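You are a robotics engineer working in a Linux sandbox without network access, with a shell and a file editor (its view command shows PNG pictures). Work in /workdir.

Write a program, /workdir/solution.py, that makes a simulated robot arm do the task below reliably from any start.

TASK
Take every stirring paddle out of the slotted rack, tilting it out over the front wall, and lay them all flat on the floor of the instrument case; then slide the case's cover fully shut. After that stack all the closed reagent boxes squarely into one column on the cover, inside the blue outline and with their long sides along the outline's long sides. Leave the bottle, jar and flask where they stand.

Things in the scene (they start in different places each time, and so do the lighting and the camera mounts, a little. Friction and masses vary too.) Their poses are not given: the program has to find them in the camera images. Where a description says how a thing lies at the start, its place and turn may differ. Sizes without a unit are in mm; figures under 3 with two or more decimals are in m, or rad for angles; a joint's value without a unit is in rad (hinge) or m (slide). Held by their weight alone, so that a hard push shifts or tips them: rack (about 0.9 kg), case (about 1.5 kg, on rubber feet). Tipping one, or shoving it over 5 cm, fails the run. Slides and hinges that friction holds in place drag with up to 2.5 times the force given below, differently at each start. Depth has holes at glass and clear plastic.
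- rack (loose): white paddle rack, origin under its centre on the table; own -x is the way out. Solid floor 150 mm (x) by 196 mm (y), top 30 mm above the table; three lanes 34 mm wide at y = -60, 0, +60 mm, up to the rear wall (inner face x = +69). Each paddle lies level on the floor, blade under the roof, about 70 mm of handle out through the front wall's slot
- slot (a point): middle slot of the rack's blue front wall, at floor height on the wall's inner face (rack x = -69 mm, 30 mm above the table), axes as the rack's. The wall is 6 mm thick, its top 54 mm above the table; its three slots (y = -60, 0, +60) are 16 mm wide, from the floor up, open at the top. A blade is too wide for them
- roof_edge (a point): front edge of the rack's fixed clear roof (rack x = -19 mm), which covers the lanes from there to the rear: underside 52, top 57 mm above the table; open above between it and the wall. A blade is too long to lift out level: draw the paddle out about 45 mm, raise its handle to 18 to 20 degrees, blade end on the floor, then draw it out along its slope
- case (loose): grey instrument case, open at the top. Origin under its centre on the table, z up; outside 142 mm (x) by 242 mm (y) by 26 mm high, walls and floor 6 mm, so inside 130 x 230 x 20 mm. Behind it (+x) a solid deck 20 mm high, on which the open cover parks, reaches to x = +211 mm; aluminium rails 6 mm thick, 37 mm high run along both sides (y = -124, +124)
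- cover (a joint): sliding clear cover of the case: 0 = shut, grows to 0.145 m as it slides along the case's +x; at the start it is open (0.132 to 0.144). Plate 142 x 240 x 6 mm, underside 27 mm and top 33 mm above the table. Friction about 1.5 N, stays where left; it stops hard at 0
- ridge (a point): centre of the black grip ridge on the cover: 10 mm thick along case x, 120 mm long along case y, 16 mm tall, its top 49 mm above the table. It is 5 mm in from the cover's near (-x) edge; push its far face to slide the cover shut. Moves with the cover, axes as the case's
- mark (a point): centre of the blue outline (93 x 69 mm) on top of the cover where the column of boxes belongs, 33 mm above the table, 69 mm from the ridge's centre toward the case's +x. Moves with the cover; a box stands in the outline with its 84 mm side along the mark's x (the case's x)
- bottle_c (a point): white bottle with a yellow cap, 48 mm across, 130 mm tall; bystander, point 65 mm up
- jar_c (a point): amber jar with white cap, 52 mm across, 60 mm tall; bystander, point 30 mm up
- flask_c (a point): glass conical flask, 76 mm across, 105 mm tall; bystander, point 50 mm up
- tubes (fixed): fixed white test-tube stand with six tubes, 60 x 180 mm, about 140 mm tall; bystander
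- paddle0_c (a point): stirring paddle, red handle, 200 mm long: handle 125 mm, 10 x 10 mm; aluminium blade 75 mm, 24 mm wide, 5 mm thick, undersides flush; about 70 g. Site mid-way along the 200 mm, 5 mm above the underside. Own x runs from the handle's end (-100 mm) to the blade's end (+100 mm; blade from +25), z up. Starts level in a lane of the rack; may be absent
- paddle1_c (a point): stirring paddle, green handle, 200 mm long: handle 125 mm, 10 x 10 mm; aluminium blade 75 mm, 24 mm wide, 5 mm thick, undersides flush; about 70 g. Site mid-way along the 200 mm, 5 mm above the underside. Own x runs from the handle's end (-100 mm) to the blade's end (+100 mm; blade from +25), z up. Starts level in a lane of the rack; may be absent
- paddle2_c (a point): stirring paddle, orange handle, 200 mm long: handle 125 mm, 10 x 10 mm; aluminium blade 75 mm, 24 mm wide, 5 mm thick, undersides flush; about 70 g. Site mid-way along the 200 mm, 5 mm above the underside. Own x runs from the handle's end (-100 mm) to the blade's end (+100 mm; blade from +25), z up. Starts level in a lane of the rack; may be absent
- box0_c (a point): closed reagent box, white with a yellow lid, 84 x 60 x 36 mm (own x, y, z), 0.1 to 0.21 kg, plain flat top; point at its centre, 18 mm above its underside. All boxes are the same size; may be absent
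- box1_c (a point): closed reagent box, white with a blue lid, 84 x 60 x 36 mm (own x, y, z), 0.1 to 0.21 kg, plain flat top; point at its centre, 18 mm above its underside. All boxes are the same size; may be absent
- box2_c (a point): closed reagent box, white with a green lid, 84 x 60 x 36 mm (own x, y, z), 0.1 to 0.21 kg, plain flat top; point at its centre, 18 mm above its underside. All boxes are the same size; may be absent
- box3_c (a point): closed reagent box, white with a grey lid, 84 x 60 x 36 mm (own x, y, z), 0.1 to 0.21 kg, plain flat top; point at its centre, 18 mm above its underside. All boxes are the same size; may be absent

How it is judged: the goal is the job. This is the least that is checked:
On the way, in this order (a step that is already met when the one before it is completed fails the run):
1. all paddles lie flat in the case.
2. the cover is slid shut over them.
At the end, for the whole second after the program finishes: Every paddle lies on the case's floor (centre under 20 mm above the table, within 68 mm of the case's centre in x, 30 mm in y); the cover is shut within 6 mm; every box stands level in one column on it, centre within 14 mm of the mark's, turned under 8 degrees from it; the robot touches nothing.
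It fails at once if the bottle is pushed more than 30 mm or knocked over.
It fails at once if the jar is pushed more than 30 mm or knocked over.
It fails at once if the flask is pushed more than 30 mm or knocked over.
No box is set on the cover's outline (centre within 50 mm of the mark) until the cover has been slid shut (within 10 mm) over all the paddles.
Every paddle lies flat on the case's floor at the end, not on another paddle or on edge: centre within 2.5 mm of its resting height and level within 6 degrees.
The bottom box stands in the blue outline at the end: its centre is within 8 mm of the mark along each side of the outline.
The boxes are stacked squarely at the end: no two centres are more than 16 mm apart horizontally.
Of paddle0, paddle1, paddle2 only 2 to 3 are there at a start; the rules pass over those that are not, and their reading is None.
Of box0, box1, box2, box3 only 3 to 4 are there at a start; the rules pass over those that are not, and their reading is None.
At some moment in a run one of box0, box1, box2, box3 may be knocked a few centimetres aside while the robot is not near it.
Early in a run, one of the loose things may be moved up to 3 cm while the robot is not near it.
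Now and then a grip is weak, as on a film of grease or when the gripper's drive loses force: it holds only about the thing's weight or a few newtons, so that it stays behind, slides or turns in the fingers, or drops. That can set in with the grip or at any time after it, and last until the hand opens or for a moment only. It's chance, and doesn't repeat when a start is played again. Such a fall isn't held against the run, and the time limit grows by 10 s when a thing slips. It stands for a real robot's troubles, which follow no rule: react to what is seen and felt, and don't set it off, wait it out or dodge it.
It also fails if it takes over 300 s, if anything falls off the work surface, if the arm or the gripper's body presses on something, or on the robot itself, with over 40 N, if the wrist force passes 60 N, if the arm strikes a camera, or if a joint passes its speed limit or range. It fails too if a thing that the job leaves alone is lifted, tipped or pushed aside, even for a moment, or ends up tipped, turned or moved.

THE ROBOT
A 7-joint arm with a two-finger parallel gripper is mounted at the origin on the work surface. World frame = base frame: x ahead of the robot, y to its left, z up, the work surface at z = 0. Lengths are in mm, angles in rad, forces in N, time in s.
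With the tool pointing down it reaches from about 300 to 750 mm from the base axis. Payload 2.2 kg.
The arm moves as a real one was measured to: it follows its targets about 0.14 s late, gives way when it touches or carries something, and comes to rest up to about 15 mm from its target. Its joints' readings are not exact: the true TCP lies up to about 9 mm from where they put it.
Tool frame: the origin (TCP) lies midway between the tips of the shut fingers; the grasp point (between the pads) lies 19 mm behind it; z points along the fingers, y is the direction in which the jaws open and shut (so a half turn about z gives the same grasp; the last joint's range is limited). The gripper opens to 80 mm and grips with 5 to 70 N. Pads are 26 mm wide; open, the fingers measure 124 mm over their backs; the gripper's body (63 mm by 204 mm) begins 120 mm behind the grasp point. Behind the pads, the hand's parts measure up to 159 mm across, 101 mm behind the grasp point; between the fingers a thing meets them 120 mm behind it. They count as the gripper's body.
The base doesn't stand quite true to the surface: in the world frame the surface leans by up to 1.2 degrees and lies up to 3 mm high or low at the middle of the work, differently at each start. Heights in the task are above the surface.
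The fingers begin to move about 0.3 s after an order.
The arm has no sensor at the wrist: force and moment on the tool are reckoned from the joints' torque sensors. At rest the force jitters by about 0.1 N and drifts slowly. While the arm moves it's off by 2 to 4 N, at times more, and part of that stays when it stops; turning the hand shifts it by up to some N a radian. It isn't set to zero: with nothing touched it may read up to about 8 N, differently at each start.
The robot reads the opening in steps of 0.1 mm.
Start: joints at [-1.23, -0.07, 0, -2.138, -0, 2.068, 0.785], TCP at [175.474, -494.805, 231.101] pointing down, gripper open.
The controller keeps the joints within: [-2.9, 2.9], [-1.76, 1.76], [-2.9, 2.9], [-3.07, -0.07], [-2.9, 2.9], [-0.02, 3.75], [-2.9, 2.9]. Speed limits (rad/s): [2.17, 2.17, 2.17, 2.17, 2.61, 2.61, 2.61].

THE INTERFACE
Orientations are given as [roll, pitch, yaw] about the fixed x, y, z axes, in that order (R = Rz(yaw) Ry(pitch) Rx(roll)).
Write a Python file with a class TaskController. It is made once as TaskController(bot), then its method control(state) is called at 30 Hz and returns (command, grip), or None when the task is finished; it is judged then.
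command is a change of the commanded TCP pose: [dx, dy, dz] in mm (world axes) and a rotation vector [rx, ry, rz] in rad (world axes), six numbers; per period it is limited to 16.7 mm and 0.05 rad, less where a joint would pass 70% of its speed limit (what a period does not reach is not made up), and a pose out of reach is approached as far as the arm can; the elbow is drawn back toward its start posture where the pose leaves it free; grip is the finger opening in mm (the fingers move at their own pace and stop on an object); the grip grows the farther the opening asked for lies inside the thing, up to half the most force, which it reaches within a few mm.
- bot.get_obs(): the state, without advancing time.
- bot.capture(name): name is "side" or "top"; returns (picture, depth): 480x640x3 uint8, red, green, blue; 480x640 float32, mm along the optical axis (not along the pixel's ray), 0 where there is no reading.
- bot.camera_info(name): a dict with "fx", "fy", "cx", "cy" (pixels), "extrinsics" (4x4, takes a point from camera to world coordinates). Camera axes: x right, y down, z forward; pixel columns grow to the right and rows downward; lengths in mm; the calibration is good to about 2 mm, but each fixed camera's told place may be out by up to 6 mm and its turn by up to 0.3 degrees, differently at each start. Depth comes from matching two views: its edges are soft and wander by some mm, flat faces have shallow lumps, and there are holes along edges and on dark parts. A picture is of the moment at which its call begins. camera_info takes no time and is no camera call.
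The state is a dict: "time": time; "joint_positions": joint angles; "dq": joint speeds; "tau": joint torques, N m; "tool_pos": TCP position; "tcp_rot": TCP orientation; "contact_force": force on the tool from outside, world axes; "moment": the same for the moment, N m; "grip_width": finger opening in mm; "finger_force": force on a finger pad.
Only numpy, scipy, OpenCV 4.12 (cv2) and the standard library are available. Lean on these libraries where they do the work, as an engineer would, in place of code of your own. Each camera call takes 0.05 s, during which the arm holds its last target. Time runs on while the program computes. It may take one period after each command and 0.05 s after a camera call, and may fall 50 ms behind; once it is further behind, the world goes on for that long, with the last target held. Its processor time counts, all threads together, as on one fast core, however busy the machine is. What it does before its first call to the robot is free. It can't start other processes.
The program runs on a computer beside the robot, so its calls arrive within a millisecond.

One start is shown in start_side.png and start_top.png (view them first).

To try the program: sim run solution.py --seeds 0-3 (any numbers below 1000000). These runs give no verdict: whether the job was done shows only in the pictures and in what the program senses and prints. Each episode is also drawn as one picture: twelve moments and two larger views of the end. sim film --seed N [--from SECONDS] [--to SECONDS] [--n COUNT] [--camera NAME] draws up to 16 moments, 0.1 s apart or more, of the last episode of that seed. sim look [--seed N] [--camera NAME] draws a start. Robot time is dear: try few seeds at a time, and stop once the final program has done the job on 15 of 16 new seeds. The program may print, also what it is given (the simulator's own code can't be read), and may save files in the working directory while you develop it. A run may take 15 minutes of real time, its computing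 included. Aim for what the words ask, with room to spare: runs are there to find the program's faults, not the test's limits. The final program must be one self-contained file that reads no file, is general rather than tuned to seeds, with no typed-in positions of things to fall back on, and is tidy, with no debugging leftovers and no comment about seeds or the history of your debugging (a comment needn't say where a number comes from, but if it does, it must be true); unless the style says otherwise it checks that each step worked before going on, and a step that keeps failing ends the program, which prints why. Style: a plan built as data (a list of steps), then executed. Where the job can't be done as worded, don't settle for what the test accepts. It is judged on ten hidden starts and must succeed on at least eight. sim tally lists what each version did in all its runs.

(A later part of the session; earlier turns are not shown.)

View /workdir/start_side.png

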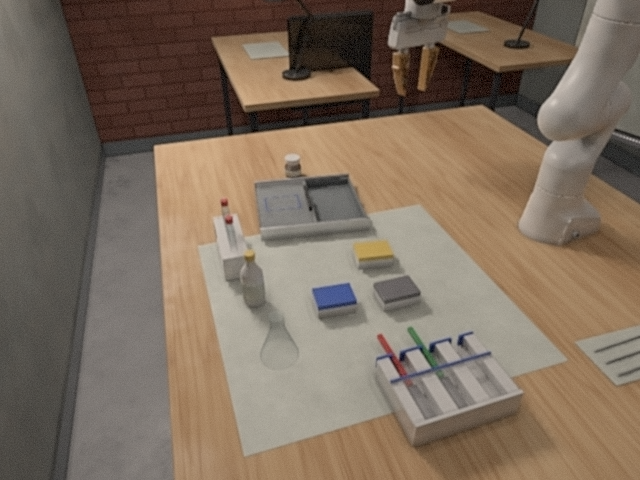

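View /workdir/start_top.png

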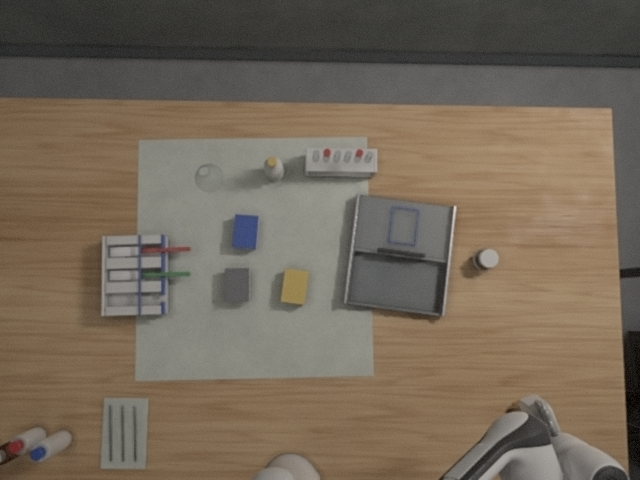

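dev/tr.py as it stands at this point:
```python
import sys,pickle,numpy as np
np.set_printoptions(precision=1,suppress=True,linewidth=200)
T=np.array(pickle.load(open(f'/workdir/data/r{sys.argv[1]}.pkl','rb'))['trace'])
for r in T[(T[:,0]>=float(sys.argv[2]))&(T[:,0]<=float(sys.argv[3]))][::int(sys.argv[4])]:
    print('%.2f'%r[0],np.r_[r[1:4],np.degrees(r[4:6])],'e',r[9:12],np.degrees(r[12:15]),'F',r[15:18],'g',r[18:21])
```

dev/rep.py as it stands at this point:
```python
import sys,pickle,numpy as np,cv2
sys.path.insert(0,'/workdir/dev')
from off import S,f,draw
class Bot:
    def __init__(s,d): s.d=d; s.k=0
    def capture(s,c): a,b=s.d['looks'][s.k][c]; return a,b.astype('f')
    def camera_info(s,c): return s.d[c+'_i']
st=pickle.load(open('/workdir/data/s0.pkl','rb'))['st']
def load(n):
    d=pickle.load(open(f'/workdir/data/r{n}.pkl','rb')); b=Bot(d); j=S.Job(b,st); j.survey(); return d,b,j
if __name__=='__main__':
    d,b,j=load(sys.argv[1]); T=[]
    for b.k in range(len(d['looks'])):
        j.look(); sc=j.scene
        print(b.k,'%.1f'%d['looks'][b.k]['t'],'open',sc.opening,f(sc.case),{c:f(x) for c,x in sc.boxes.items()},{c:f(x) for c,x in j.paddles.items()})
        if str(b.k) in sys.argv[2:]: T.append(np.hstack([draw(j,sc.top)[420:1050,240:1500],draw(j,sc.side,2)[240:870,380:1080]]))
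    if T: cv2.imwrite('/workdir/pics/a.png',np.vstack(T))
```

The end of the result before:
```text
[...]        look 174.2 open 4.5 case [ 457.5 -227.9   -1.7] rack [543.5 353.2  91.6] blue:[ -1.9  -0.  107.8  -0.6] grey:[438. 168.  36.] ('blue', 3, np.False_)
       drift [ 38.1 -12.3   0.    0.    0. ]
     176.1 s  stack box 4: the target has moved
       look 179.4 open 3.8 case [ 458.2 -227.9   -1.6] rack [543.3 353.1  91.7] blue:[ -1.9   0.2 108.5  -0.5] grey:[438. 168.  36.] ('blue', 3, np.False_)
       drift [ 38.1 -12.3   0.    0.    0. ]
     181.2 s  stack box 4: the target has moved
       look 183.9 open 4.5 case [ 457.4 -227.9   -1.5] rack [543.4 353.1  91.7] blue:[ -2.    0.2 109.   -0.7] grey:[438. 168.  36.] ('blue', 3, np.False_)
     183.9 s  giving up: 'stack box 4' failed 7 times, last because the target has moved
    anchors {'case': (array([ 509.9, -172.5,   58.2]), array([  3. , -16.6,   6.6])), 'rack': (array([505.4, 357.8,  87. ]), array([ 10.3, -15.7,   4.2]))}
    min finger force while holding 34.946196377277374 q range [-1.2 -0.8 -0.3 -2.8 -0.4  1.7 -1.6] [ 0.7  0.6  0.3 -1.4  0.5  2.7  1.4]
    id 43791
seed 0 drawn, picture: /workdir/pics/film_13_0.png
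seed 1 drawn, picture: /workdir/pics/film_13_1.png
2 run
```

```bash
cd /workdir; python3 dev/tr.py 43031 66 73.5 3|cut -c1-110; echo; python3 dev/tr.py 43791 67 73.5 3 | cut -c1-110; python3 dev/rep.py 43791 4 12 >/dev/null; sim film --seed 1 --from 150.5 --to 151.5 --n 4
```

View /workdir/pics/a.png

View /workdir/pics/film_13_1.png

```text
66.02 [ 569.5 -275.5   45.     3.     0. ] e [ 1.8 -0.6 -0.3] [ 0.1  0.  -0.2] F [-7.8 -3.7 -2.7] g [0.  0.5 0
66.12 [ 569.5 -275.5   43.7    3.     0. ] e [ 1.  -0.3 -2.6] [ 0.1  0.1 -0.1] F [-7.6 -4.  -2.7] g [0.  0.5 0
66.22 [ 569.5 -275.5   43.1    3.     0. ] e [ 1.2 -0.3 -2.2] [ 0.1  0.  -0.1] F [-8.1 -3.  -0.9] g [0.  0.5 0
66.32 [ 569.5 -275.5   43.     3.     0. ] e [ 1.3 -0.2  0.2] [ 0.1 -0.1 -0.1] F [-8.2 -3.4 -0.8] g [0.  0.5 0
66.42 [ 569.5 -275.5   43.     3.     0. ] e [1.  0.  2.1] [ 0.  -0.1 -0.1] F [-8.2 -3.5 -1.9] g [0.  0.5 0. ]
66.52 [ 569.5 -275.5   43.     3.     0. ] e [0.  0.5 1.9] [ 0.1 -0.  -0.1] F [-8.2 -3.  -2.5] g [0.  0.5 0. ]
66.62 [ 569.5 -275.5   43.     3.     0. ] e [-1.3  1.   0.8] [ 0.1  0.1 -0.1] F [-8.6 -3.1 -3. ] g [0.  0.5 0
66.72 [ 569.5 -275.5   43.     3.     0. ] e [-1.7  1.1  0.5] [ 0.2  0.1 -0.1] F [-8.  -4.  -3.2] g [0.  0.5 0
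66.82 [ 569.5 -275.5   43.     3.     0. ] e [-1.7  1.1  0.5] [ 0.2  0.1 -0.1] F [-8.5 -3.9 -3.3] g [0.  0.5 0
66.92 [ 569.5 -275.5   43.     3.     0. ] e [-1.6  1.2  0.5] [ 0.2  0.1 -0. ] F [-8.1 -3.6 -3.1] g [0.  0.5 0
67.02 [ 569.5 -275.5   43.     3.     0. ] e [-1.6  1.3  0.5] [ 0.2  0.1 -0. ] F [-8.2 -3.7 -3.2] g [0.  0.5 0
67.12 [ 569.5 -275.5   43.     3.     0. ] e [-1.6  1.2  0.6] [ 0.2  0.1 -0. ] F [-7.8 -3.4 -3.2] g [0.  0.5 0
67.22 [ 569.5 -275.5   43.     3.     0. ] e [-1.3  1.1  0.6] [ 0.1  0.1 -0. ] F [-7.3 -3.4 -2.6] g [0.  0.5 0
67.32 [ 569.5 -275.5   43.     3.     0. ] e [-1.1  0.9  0.7] [ 0.1  0.  -0. ] F [-8.2 -3.7 -1.8] g [0.  0.5 0
67.42 [ 569.5 -275.5   43.     3.     0. ] e [-1.   0.9  0.8] [ 0.1  0.  -0. ] F [-7.9 -3.8 -1.4] g [0.  0.5 0
67.52 [ 569.5 -275.5   43.     3.     0. ] e [-0.9  0.8  0.8] [ 0.1 -0.  -0. ] F [-8.2 -3.5 -1.7] g [0.  0.5 0
67.62 [ 569.5 -275.5   43.     3.     0. ] e [-0.8  0.8  0.8] [ 0.1 -0.  -0. ] F [-8.3 -3.7 -1.7] g [0.  0.5 0
67.72 [ 569.  -275.6   43.     3.     0. ] e [-0.7  0.8  0.8] [ 0.1 -0.  -0. ] F [-7.9 -3.9 -1.8] g [0.  0.5 0
67.82 [ 567.  -275.7   43.     3.     0. ] e [-0.9  0.8  0.8] [ 0.1 -0.  -0. ] F [-7.7 -3.8 -1.7] g [0.  0.5 0
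67.92 [ 562.6 -275.9   43.     3.     0. ] e [-2.1  1.   0.8] [ 0.1 -0.  -0. ] F [-8.3 -4.  -1. ] g [0.  0.5 0
68.02 [ 556.5 -276.2   43.     3.     0. ] e [-4.1  1.3  1.4] [ 0.1 -0.2  0.1] F [-9.5 -3.1 -1.9] g [0.  0.5 0
68.12 [ 550.  -276.6   43.     3.     0. ] e [-4.   1.   2.2] [ 0.  -0.5  0.2] F [-8.7 -3.4 -2.5] g [0.  0.5 0
68.22 [ 543.6 -276.9   43.     3.     0. ] e [-3.7  0.7  1.9] [ 0.2 -0.5  0.5] F [-6.8 -4.5 -2.6] g [0.  0.5 1
68.32 [ 537.1 -277.2   43.     3.     0. ] e [-6.9  0.   0.3] [0.4 0.3 0.5] F [-3.2 -4.4 -5. ] g [0.  0.5 1.9]
68.42 [ 530.6 -277.6   43.     3.     0. ] e [-6.1 -0.5 -0.7] [0.3 0.3 0.3] F [-4.1 -4.2 -4.2] g [0.  0.5 2. ]
68.52 [ 524.1 -277.9   43.     3.     0. ] e [-3.1 -0.3 -0.6] [0.1 0.1 0.2] F [-5.8 -3.6 -2.3] g [0.  0.5 1.9]
68.62 [ 517.6 -278.3   43.     3.     0. ] e [-1.2 -0.1 -0.6] [-0.  -0.   0.2] F [-5.4 -3.3 -3.3] g [0.  0.5 1
68.72 [ 511.1 -278.6   43.     3.     0. ] e [-0.7 -0.1 -0.5] [0.  0.  0.1] F [-5.3 -1.5 -2.7] g [0.  0.5 1.9]
68.82 [ 504.6 -278.9   43.     3.     0. ] e [-0.8 -0.1 -0.5] [0.1 0.  0.1] F [-5.5 -2.4 -3.2] g [0.  0.5 1.9]
68.92 [ 498.1 -279.3   43.     3.     0. ] e [-0.8 -0.  -0.4] [0.1 0.  0. ] F [-4.9 -2.8 -1.9] g [0.  0.5 1.9]
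69.02 [ 491.6 -279.6   43.     3.     0. ] e [-0.6  0.  -0.4] [ 0. -0.  0.] F [-3.3 -2.2 -2.5] g [0.  0.5 1.9]
69.12 [ 485.2 -280.    43.     3.     0. ] e [-0.3  0.1 -0.3] [-0. -0.  0.] F [-5.2 -2.  -2.5] g [0.  0.5 1.9]
69.22 [ 478.7 -280.3   43.     3.     0. ] e [-0.1  0.1 -0.3] [ 0. -0.  0.] F [-4.1 -4.6 -3. ] g [0.  0.5 1.9]
69.32 [ 472.2 -280.7   43.     3.     0. ] e [ 0.   0.2 -0.3] [ 0. -0.  0.] F [-4.8 -3.6 -2.8] g [0.  0.5 1.9]
69.42 [ 465.7 -281.    43.     3.     0. ] e [ 0.1  0.2 -0.2] [ 0. -0. -0.] F [-4.9 -2.4 -5.2] g [0.  0.5 1.9]
69.52 [ 459.2 -281.3   43.     3.     0. ] e [ 0.1  0.3 -0.2] [-0. -0. -0.] F [-4.6 -4.9 -3.6] g [0.  0.5 1.9]
69.62 [ 452.7 -281.7   43.     3.     0. ] e [ 0.1  0.3 -0.1] [ 0. -0. -0.] F [-4.9 -4.3 -3.2] g [0.  0.5 1.9]
69.72 [ 446.2 -282.    43.     3.     0. ] e [ 0.1  0.4 -0.1] [ 0. -0. -0.] F [-3.7 -3.  -2.8] g [0.  0.5 1.9]
69.82 [ 439.7 -282.4   43.     3.     0. ] e [ 0.1  0.4 -0.1] [ 0. -0. -0.] F [-3.1 -2.8 -3. ] g [0.  0.5 1.9]
69.92 [ 433.3 -282.7   43.     3.     0. ] e [ 0.2  0.5 -0. ] [ 0. -0. -0.] F [-3.6 -4.4 -2.2] g [0.  0.5 1.9]
70.02 [ 427.7 -283.    43.     3.     0. ] e [ 0.2  0.5 -0. ] [ 0. -0. -0.] F [-4.7 -3.6 -3.2] g [0.  0.5 1.9]
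70.12 [ 424.1 -283.2   43.     3.     0. ] e [0.4 0.5 0. ] [ 0. -0. -0.] F [-4.  -3.7 -3.3] g [0.  0.5 1.8]
70.22 [ 422.7 -283.3   43.     3.     0. ] e [1.5 0.6 0. ] [ 0. -0.  0.] F [-5.  -6.7 -3.9] g [0.  0.5 1.8]
70.32 [ 422.5 -283.3   43.     3.     0. ] e [ 2.8  0.4 -0.2] [ 0. -0.  0.] F [-5.6 -4.8 -1.9] g [0.  0.5 1.6]
70.42 [ 422.5 -283.3   43.     3.     0. ] e [ 3.2 -0.1 -0.6] [ 0. -0.  0.] F [-4.3 -2.9 -2. ] g [0.  0.5 1.6]
70.52 [ 422.5 -283.3   43.     3.     0. ] e [ 3.2 -0.1 -0.6] [-0. -0.  0.] F [-4.1 -3.  -2. ] g [0.  0.5 1.6]
70.62 [ 422.5 -283.3   43.     3.     0. ] e [ 3.2 -0.1 -0.6] [-0. -0.  0.] F [-4.5 -3.1 -1.5] g [0.  0.5 1.4]
70.72 [ 422.5 -283.3   43.     3.     0. ] e [ 3.1 -0.2 -0.6] [-0. -0.  0.] F [-5.4 -3.5 -0.9] g [0.  0.5 1.1]
70.82 [ 422.4 -283.3   43.     3.     0. ] e [ 3.  -0.3 -0.6] [-0. -0.  0.] F [-6.8 -3.4 -0.3] g [0.  0.5 0.6]
70.92 [ 422.1 -283.3   43.     3.     0. ] e [ 2.9 -0.5 -0.6] [-0. -0. -0.] F [-7.8 -3.7 -1. ] g [0.  0.5 0.1]
71.02 [ 421.4 -283.3   43.     3.     0. ] e [ 2.6 -0.6 -0.6] [-0. -0. -0.] F [-8.  -3.4 -1.2] g [0.  0.5 0. ]
71.12 [ 420.5 -283.4   43.     3.     0. ] e [ 2.  -0.7 -0.6] [-0. -0. -0.] F [-7.8 -3.4 -1.4] g [0.  0.5 0. ]
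71.22 [ 419.5 -283.4   43.     3.     0. ] e [ 1.1 -0.7 -0.6] [-0. -0. -0.] F [-7.9 -3.5 -1.3] g [0.  0.5 0. ]
71.32 [ 418.5 -283.5   43.     3.     0. ] e [ 0.2 -0.8 -0.5] [-0. -0. -0.] F [-7.8 -3.7 -1.3] g [0.  0.5 0. ]
71.42 [ 417.5 -283.5   43.     3.     0. ] e [-0.6 -1.  -0.4] [-0.  -0.1 -0. ] F [-6.9 -3.9 -0.7] g [0.  0.5 0
71.52 [ 416.5 -283.6   43.     3.     0. ] e [-1.5 -1.  -0.4] [-0. -0.  0.] F [-6.1 -3.4 -0.8] g [0.  0.5 0.8]
71.62 [ 415.5 -283.6   43.     3.     0. ] e [-2.4 -1.  -0.3] [-0.1 -0.   0.1] F [-5.6 -3.  -0.5] g [0.  0.5 1
71.72 [ 414.5 -283.7   43.     3.     0. ] e [-3.4 -0.9 -0.2] [-0.1  0.   0. ] F [-4.8 -2.2 -0.6] g [0.  0.5 1
71.82 [ 413.5 -283.7   43.     3.     0. ] e [-4.  -0.7  0.2] [-0.1  0.1  0. ] F [-3.9 -2.4 -1.1] g [0.  0.5 1
71.92 [ 412.5 -283.8   43.     3.     0. ] e [-3.8 -0.3  0.5] [-0.1  0.2  0. ] F [-1.9 -0.9 -0.5] g [0.  0.5 2
72.02 [ 411.5 -283.8   43.     3.     0. ] e [-4.8 -0.5  0.5] [0.  0.3 0. ] F [-1.7 -2.7 -1.5] g [0.  0.5 3.3]
72.12 [ 410.5 -283.9   43.     3.     0. ] e [-5.2 -0.5  0.4] [ 0.1  0.4 -0. ] F [-0.6 -3.4 -2.2] g [0.  0.5 3
72.22 [ 409.5 -284.    43.     3.     0. ] e [-4.  -0.   0.5] [0.  0.3 0. ] F [-0.6 -1.9 -2.4] g [0.  0.5 3.2]
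72.32 [ 408.5 -284.    43.     3.     0. ] e [-2.3  0.5  0.5] [-0.   0.3  0.1] F [-2.4 -1.4 -3.6] g [0.  0.5 3
72.42 [ 407.5 -284.1   43.     3.     0. ] e [-0.8  0.6  0.5] [-0.1  0.2  0.1] F [-1.3 -2.8 -3.1] g [0.  0.5 2
72.52 [ 406.5 -284.1   43.     3.     0. ] e [-0.3  0.5  0.4] [-0.1  0.2  0.1] F [-1.  -3.8 -3.4] g [0.  0.5 2
72.62 [ 405.5 -284.2   43.     3.     0. ] e [-0.5  0.3  0.4] [-0.1  0.1  0.1] F [-1.6 -4.6 -3.2] g [0.  0.5 2
72.72 [ 404.6 -284.2   43.     3.     0. ] e [-0.8  0.1  0.4] [-0.1  0.1  0.1] F [-2.3 -4.5 -3. ] g [0.  0.5 2
72.82 [ 403.9 -284.2   43.     3.     0. ] e [-0.8 -0.2  0.4] [-0.2  0.1  0.1] F [-2.7 -4.  -2.8] g [0.  0.5 2
72.92 [ 403.6 -284.3   43.     3.     0. ] e [-0.3 -0.4  0.4] [-0.2  0.1  0.1] F [-3.2 -2.5 -4. ] g [0.  0.5 2
73.02 [ 403.5 -284.3   43.     3.     0. ] e [ 0.4 -0.7  0.4] [-0.2  0.   0.1] F [-2.3 -3.2 -5.4] g [0.  0.5 2
73.12 [ 403.5 -284.3   43.     3.     0. ] e [ 0.7 -0.8  0.4] [-0.2  0.   0.1] F [-2.7 -3.5 -4.9] g [0.  0.5 2
73.22 [ 402.8 -283.5   42.6    3.     0. ] e [ 0.1 -0.   0.1] [-0.2  0.   0.1] F [-2.3 -3.  -3.7] g [14.5  0.5
73.32 [ 402.8 -283.5   42.6    3.     0. ] e [ 0.1 -0.   0. ] [-0.1  0.1  0.1] F [-2.5 -3.3 -4. ] g [14.5  0.5
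73.42 [ 402.8 -283.5   42.6    3.     0. ] e [ 0.1 -0.   0. ] [-0.1  0.1  0.1] F [-2.8 -3.5 -4.1] g [14.5  0.5

67.01 [ 623.  -250.7   45.9   -2.3    0. ] e [-1.5  0.6  0.3] [ 0.1  0.2 -0.1] F [ 1.6  5.4 -1.5] g [0.  0.5 0
67.11 [ 623.  -250.7   45.9   -2.3    0. ] e [-1.4  0.8  0.3] [ 0.1  0.2 -0.1] F [ 1.4  5.5 -1.3] g [0.  0.5 0
67.21 [ 623.  -250.7   45.9   -2.3    0. ] e [-1.4  0.9  0.3] [ 0.1  0.2 -0.1] F [ 1.5  5.5 -1.1] g [0.  0.5 0
67.31 [ 623.  -250.7   45.9   -2.3    0. ] e [-1.3  0.7  0.4] [ 0.1  0.1 -0.1] F [ 0.8  4.8 -0.5] g [0.  0.5 0
67.41 [ 623.  -250.7   45.9   -2.3    0. ] e [-1.   0.6  0.4] [ 0.1  0.1 -0.1] F [ 1.4  4.8 -1.6] g [0.  0.5 0
67.51 [ 623.  -250.7   45.9   -2.3    0. ] e [-0.8  0.5  0.5] [ 0.1  0.  -0.1] F [ 1.3  4.3 -1.4] g [0.  0.5 0
67.61 [ 622.8 -250.7   45.9   -2.3    0. ] e [-0.7  0.6  0.5] [ 0.1  0.  -0.1] F [ 1.2  4.1 -1.6] g [0.  0.5 0
67.71 [ 621.4 -250.6   45.9   -2.3    0. ] e [-0.7  0.6  0.5] [ 0.1  0.  -0.1] F [ 1.6  4.5 -1.7] g [0.  0.5 0
67.81 [ 617.7 -250.5   45.9   -2.3    0. ] e [-1.5  0.8  0.5] [ 0.1  0.  -0.1] F [ 1.8  5.4 -1.8] g [0.  0.5 0
67.91 [ 612.1 -250.2   45.9   -2.3    0. ] e [-3.8  1.3  0.9] [ 0.1 -0.  -0. ] F [ 2.1  4.5 -0.4] g [0.  0.5 0
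68.01 [ 605.7 -250.    45.9   -2.3    0. ] e [-5.2  1.5  2.6] [ 0.  -0.3  0.1] F [ 3.4  5.5 -0.8] g [0.  0.5 0
68.11 [ 599.2 -249.7   45.9   -2.3    0. ] e [-5.2  1.6  3.9] [ 0.1 -0.5  0.2] F [ 4.2  5.1 -1.9] g [0.  0.5 0
68.21 [ 592.7 -249.5   45.9   -2.3    0. ] e [-7.1  1.7  2.8] [0.4 0.1 0.1] F [ 7.6  5.7 -3.6] g [0.  0.5 1.9]
68.31 [ 586.2 -249.2   45.9   -2.3    0. ] e [-6.9  1.1  0.8] [ 0.5  0.3 -0. ] F [ 6.5  3.7 -2.5] g [0.  0.5 2
68.41 [ 579.7 -248.9   45.9   -2.3    0. ] e [-3.7  0.8 -0.4] [ 0.5  0.  -0.1] F [ 7.6  3.6 -2.5] g [0.  0.5 1
68.51 [ 573.2 -248.7   45.9   -2.3    0. ] e [-1.4  0.7 -0.6] [ 0.3 -0.1 -0.1] F [ 6.3  3.5 -2.1] g [0.  0.5 1
68.61 [ 566.7 -248.4   45.9   -2.3    0. ] e [-0.6  0.6 -0.5] [ 0.2 -0.  -0. ] F [ 5.4  5.2 -2.2] g [0.  0.5 1
68.71 [ 560.2 -248.2   45.9   -2.3    0. ] e [-0.6  0.6 -0.5] [ 0.1 -0.  -0. ] F [ 5.3  3.3 -3.3] g [0.  0.5 1
68.81 [ 553.7 -247.9   45.9   -2.3    0. ] e [-0.8  0.7 -0.4] [ 0.1 -0.  -0. ] F [ 4.5  3.7 -1.3] g [0.  0.5 1
68.91 [ 547.2 -247.6   45.9   -2.3    0. ] e [-0.7  0.7 -0.3] [ 0.1 -0.  -0. ] F [ 6.7  3.3 -0.8] g [0.  0.5 1
69.01 [ 540.8 -247.4   45.9   -2.3    0. ] e [-0.4  0.7 -0.3] [ 0.1 -0.  -0. ] F [ 7.3  2.6 -0.8] g [0.  0.5 1
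69.11 [ 534.3 -247.1   45.9   -2.3    0. ] e [-0.1  0.7 -0.2] [ 0.1 -0.  -0. ] F [ 8.1  1.8 -1. ] g [0.  0.5 1
69.21 [ 527.8 -246.9   45.9   -2.3    0. ] e [ 0.1  0.7 -0.2] [ 0. -0. -0.] F [ 5.   3.1 -1.2] g [0.  0.5 1.8]
69.31 [ 521.3 -246.6   45.9   -2.3    0. ] e [ 0.1  0.7 -0.1] [ 0. -0. -0.] F [ 7.2  3.6 -1.1] g [0.  0.5 1.8]
69.41 [ 514.8 -246.3   45.9   -2.3    0. ] e [ 0.1  0.7 -0.1] [ 0. -0. -0.] F [ 5.6  3.  -0.8] g [0.  0.5 1.8]
69.51 [ 508.3 -246.1   45.9   -2.3    0. ] e [ 0.1  0.7 -0.1] [ 0. -0. -0.] F [ 6.6  4.1 -2.3] g [0.  0.5 1.8]
69.61 [ 501.8 -245.8   45.9   -2.3    0. ] e [ 0.1  0.7 -0. ] [ 0. -0. -0.] F [ 6.1  3.2 -1.7] g [0.  0.5 1.8]
69.71 [ 495.3 -245.6   45.9   -2.3    0. ] e [0.2 0.7 0. ] [ 0. -0. -0.] F [ 5.6  3.4 -2.7] g [0.  0.5 1.8]
69.81 [ 488.9 -245.3   45.9   -2.3    0. ] e [0.2 0.7 0.1] [ 0. -0. -0.] F [ 5.2  2.4 -3.6] g [0.  0.5 1.8]
69.91 [ 483.1 -245.1   45.9   -2.3    0. ] e [ 0.2  0.5 -0. ] [-0. -0. -0.] F [ 5.2  2.7 -1.1] g [0.  0.5 1.8]
70.01 [ 479.1 -244.9   45.9   -2.3    0. ] e [ 0.3  0.1 -0.3] [-0. -0. -0.] F [ 6.4  2.8 -1.7] g [0.  0.5 1.8]
70.11 [ 477.4 -244.8   45.9   -2.3    0. ] e [ 1.1 -0.3 -0.5] [-0. -0. -0.] F [ 6.1  1.7 -2.2] g [0.  0.5 1.7]
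70.21 [ 477.1 -244.8   45.9   -2.3    0. ] e [ 2.6 -0.7 -0.7] [-0. -0.  0.] F [ 6.6  3.5 -1.4] g [0.  0.5 1.6]
70.31 [ 477.1 -244.8   45.9   -2.3    0. ] e [ 3.4 -1.1 -0.9] [-0.  -0.1  0. ] F [ 6.   3.3 -0.9] g [0.  0.5 1
70.41 [ 477.1 -244.8   45.9   -2.3    0. ] e [ 3.4 -1.1 -0.9] [-0. -0.  0.] F [ 5.9  3.4 -1.3] g [0.  0.5 1.5]
70.51 [ 477.1 -244.8   45.9   -2.3    0. ] e [ 3.3 -1.  -0.9] [-0. -0.  0.] F [ 5.7  3.2 -1.3] g [0.  0.5 1.3]
70.61 [ 477.1 -244.8   45.9   -2.3    0. ] e [ 3.3 -1.  -0.9] [-0. -0.  0.] F [ 5.6  3.5 -1.3] g [0.  0.5 1.3]
70.71 [ 477.1 -244.8   45.9   -2.3    0. ] e [ 3.3 -1.  -0.9] [-0. -0.  0.] F [ 5.3  3.5 -1.6] g [0.  0.5 1.2]
70.81 [ 476.9 -244.8   45.9   -2.3    0. ] e [ 3.3 -1.  -0.9] [-0. -0.  0.] F [ 5.4  3.6 -1.5] g [0.  0.5 1.1]
70.91 [ 476.3 -244.8   45.9   -2.3    0. ] e [ 3.1 -1.  -0.9] [-0. -0.  0.] F [ 5.2  3.7 -1.6] g [0.  0.5 1.1]
71.01 [ 475.5 -244.8   45.9   -2.3    0. ] e [ 2.7 -1.  -0.9] [-0. -0.  0.] F [ 5.2  3.8 -1.5] g [0.  0.5 1. ]
71.11 [ 474.5 -244.7   45.9   -2.3    0. ] e [ 1.9 -0.9 -0.9] [-0. -0.  0.] F [ 5.1  3.8 -1.5] g [0.  0.5 1. ]
71.21 [ 473.5 -244.7   45.9   -2.3    0. ] e [ 0.9 -0.9 -0.9] [-0. -0.  0.] F [ 5.   3.7 -1.5] g [0.  0.5 0.9]
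71.31 [ 472.5 -244.6   45.9   -2.3    0. ] e [-0.1 -0.9 -0.9] [-0. -0.  0.] F [ 5.   3.7 -1.6] g [0.  0.5 0.9]
71.41 [ 471.5 -244.6   45.9   -2.3    0. ] e [-1.1 -0.8 -0.9] [-0. -0.  0.] F [ 5.   3.9 -1.7] g [0.  0.5 1. ]
71.51 [ 470.5 -244.6   45.9   -2.3    0. ] e [-2.  -0.7 -0.8] [-0. -0. -0.] F [ 5.1  4.7 -1.6] g [0.  0.5 1.1]
71.61 [ 469.5 -244.5   45.9   -2.3    0. ] e [-3.  -0.6 -0.6] [-0.  0. -0.] F [ 6.3  5.2 -0. ] g [0.  0.5 1.2]
71.71 [ 468.5 -244.5   45.9   -2.3    0. ] e [-3.9 -0.3 -0.3] [ 0.   0.1 -0. ] F [7.9 5.4 1. ] g [0.  0.5 1.5]
71.81 [ 467.5 -244.4   45.9   -2.3    0. ] e [-4.4 -0.   0.4] [ 0.   0.1 -0. ] F [7.6 6.4 1.4] g [0.  0.5 1.6]
71.91 [ 466.5 -244.4   45.9   -2.3    0. ] e [-4.9  0.3  0.9] [ 0.   0.2 -0. ] F [7.3 6.6 2.6] g [0.  0.5 2.4]
72.01 [ 465.5 -244.4   45.9   -2.3    0. ] e [-5.8  0.3  0.8] [ 0.1  0.4 -0. ] F [ 9.8  6.6 -0.2] g [0.  0.5 3
72.11 [ 464.5 -244.3   45.9   -2.3    0. ] e [-6.6  0.4  0.8] [ 0.1  0.5 -0. ] F [12.   5.9 -0.9] g [0.  0.5 4
72.21 [ 463.5 -244.3   45.9   -2.3    0. ] e [-6.5  0.5  0.8] [ 0.2  0.5 -0. ] F [ 9.6  5.3 -0.4] g [0.  0.5 3
72.31 [ 462.5 -244.2   45.9   -2.3    0. ] e [-4.9  0.8  0.8] [0.1 0.5 0. ] F [10.1  5.  -0.8] g [0.  0.5 3.9]
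72.41 [ 461.5 -244.2   45.9   -2.3    0. ] e [-2.7  1.   0.8] [0.  0.4 0.1] F [11.5  4.5 -1.4] g [0.  0.5 3.8]
72.51 [ 460.5 -244.2   45.9   -2.3    0. ] e [-1.   0.9  0.8] [-0.   0.3  0.1] F [ 9.1  4.8 -0.7] g [0.  0.5 3
72.61 [ 459.5 -244.1   45.9   -2.3    0. ] e [-0.4  0.7  0.8] [-0.   0.2  0.1] F [11.2  3.9 -1.3] g [0.  0.5 3
72.71 [ 458.7 -244.1   45.9   -2.3    0. ] e [-0.4  0.5  0.8] [-0.1  0.2  0.1] F [11.2  3.  -1.4] g [0.  0.5 3
72.81 [ 458.3 -244.1   45.9   -2.3    0. ] e [-0.6  0.3  0.8] [-0.1  0.1  0.1] F [10.8  3.1 -1.3] g [0.  0.5 3
72.91 [ 458.1 -244.1   45.9   -2.3    0. ] e [-0.4  0.1  0.8] [-0.1  0.1  0.1] F [10.   3.4 -1.5] g [0.  0.5 3
73.01 [ 458.1 -244.1   45.9   -2.3    0. ] e [ 0.1 -0.1  0.8] [-0.1  0.1  0.1] F [ 9.9  2.7 -1.1] g [0.  0.5 3
73.11 [ 457.7 -243.9   45.1   -2.3    0. ] e [ 0.1 -0.   0. ] [-0.1  0.1  0.1] F [ 9.5  2.4 -1.4] g [14.5  0.5
73.21 [ 457.7 -243.9   45.1   -2.3    0. ] e [ 0.3 -0.   0.1] [-0.1  0.1  0.1] F [ 9.4  2.9 -0.4] g [14.5  0.5
73.31 [ 457.7 -243.9   45.1   -2.3    0. ] e [ 0.3 -0.   0.1] [-0.1  0.1  0.1] F [ 9.5  2.9 -0.6] g [14.5  0.5
73.41 [ 457.7 -243.9   45.1   -2.3    0. ] e [ 0.3 -0.   0.1] [-0.1  0.1  0.1] F [9.2 4.5 0.1] g [14.5  1.6  3
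picture: /workdir/pics/part_1_1.png
```

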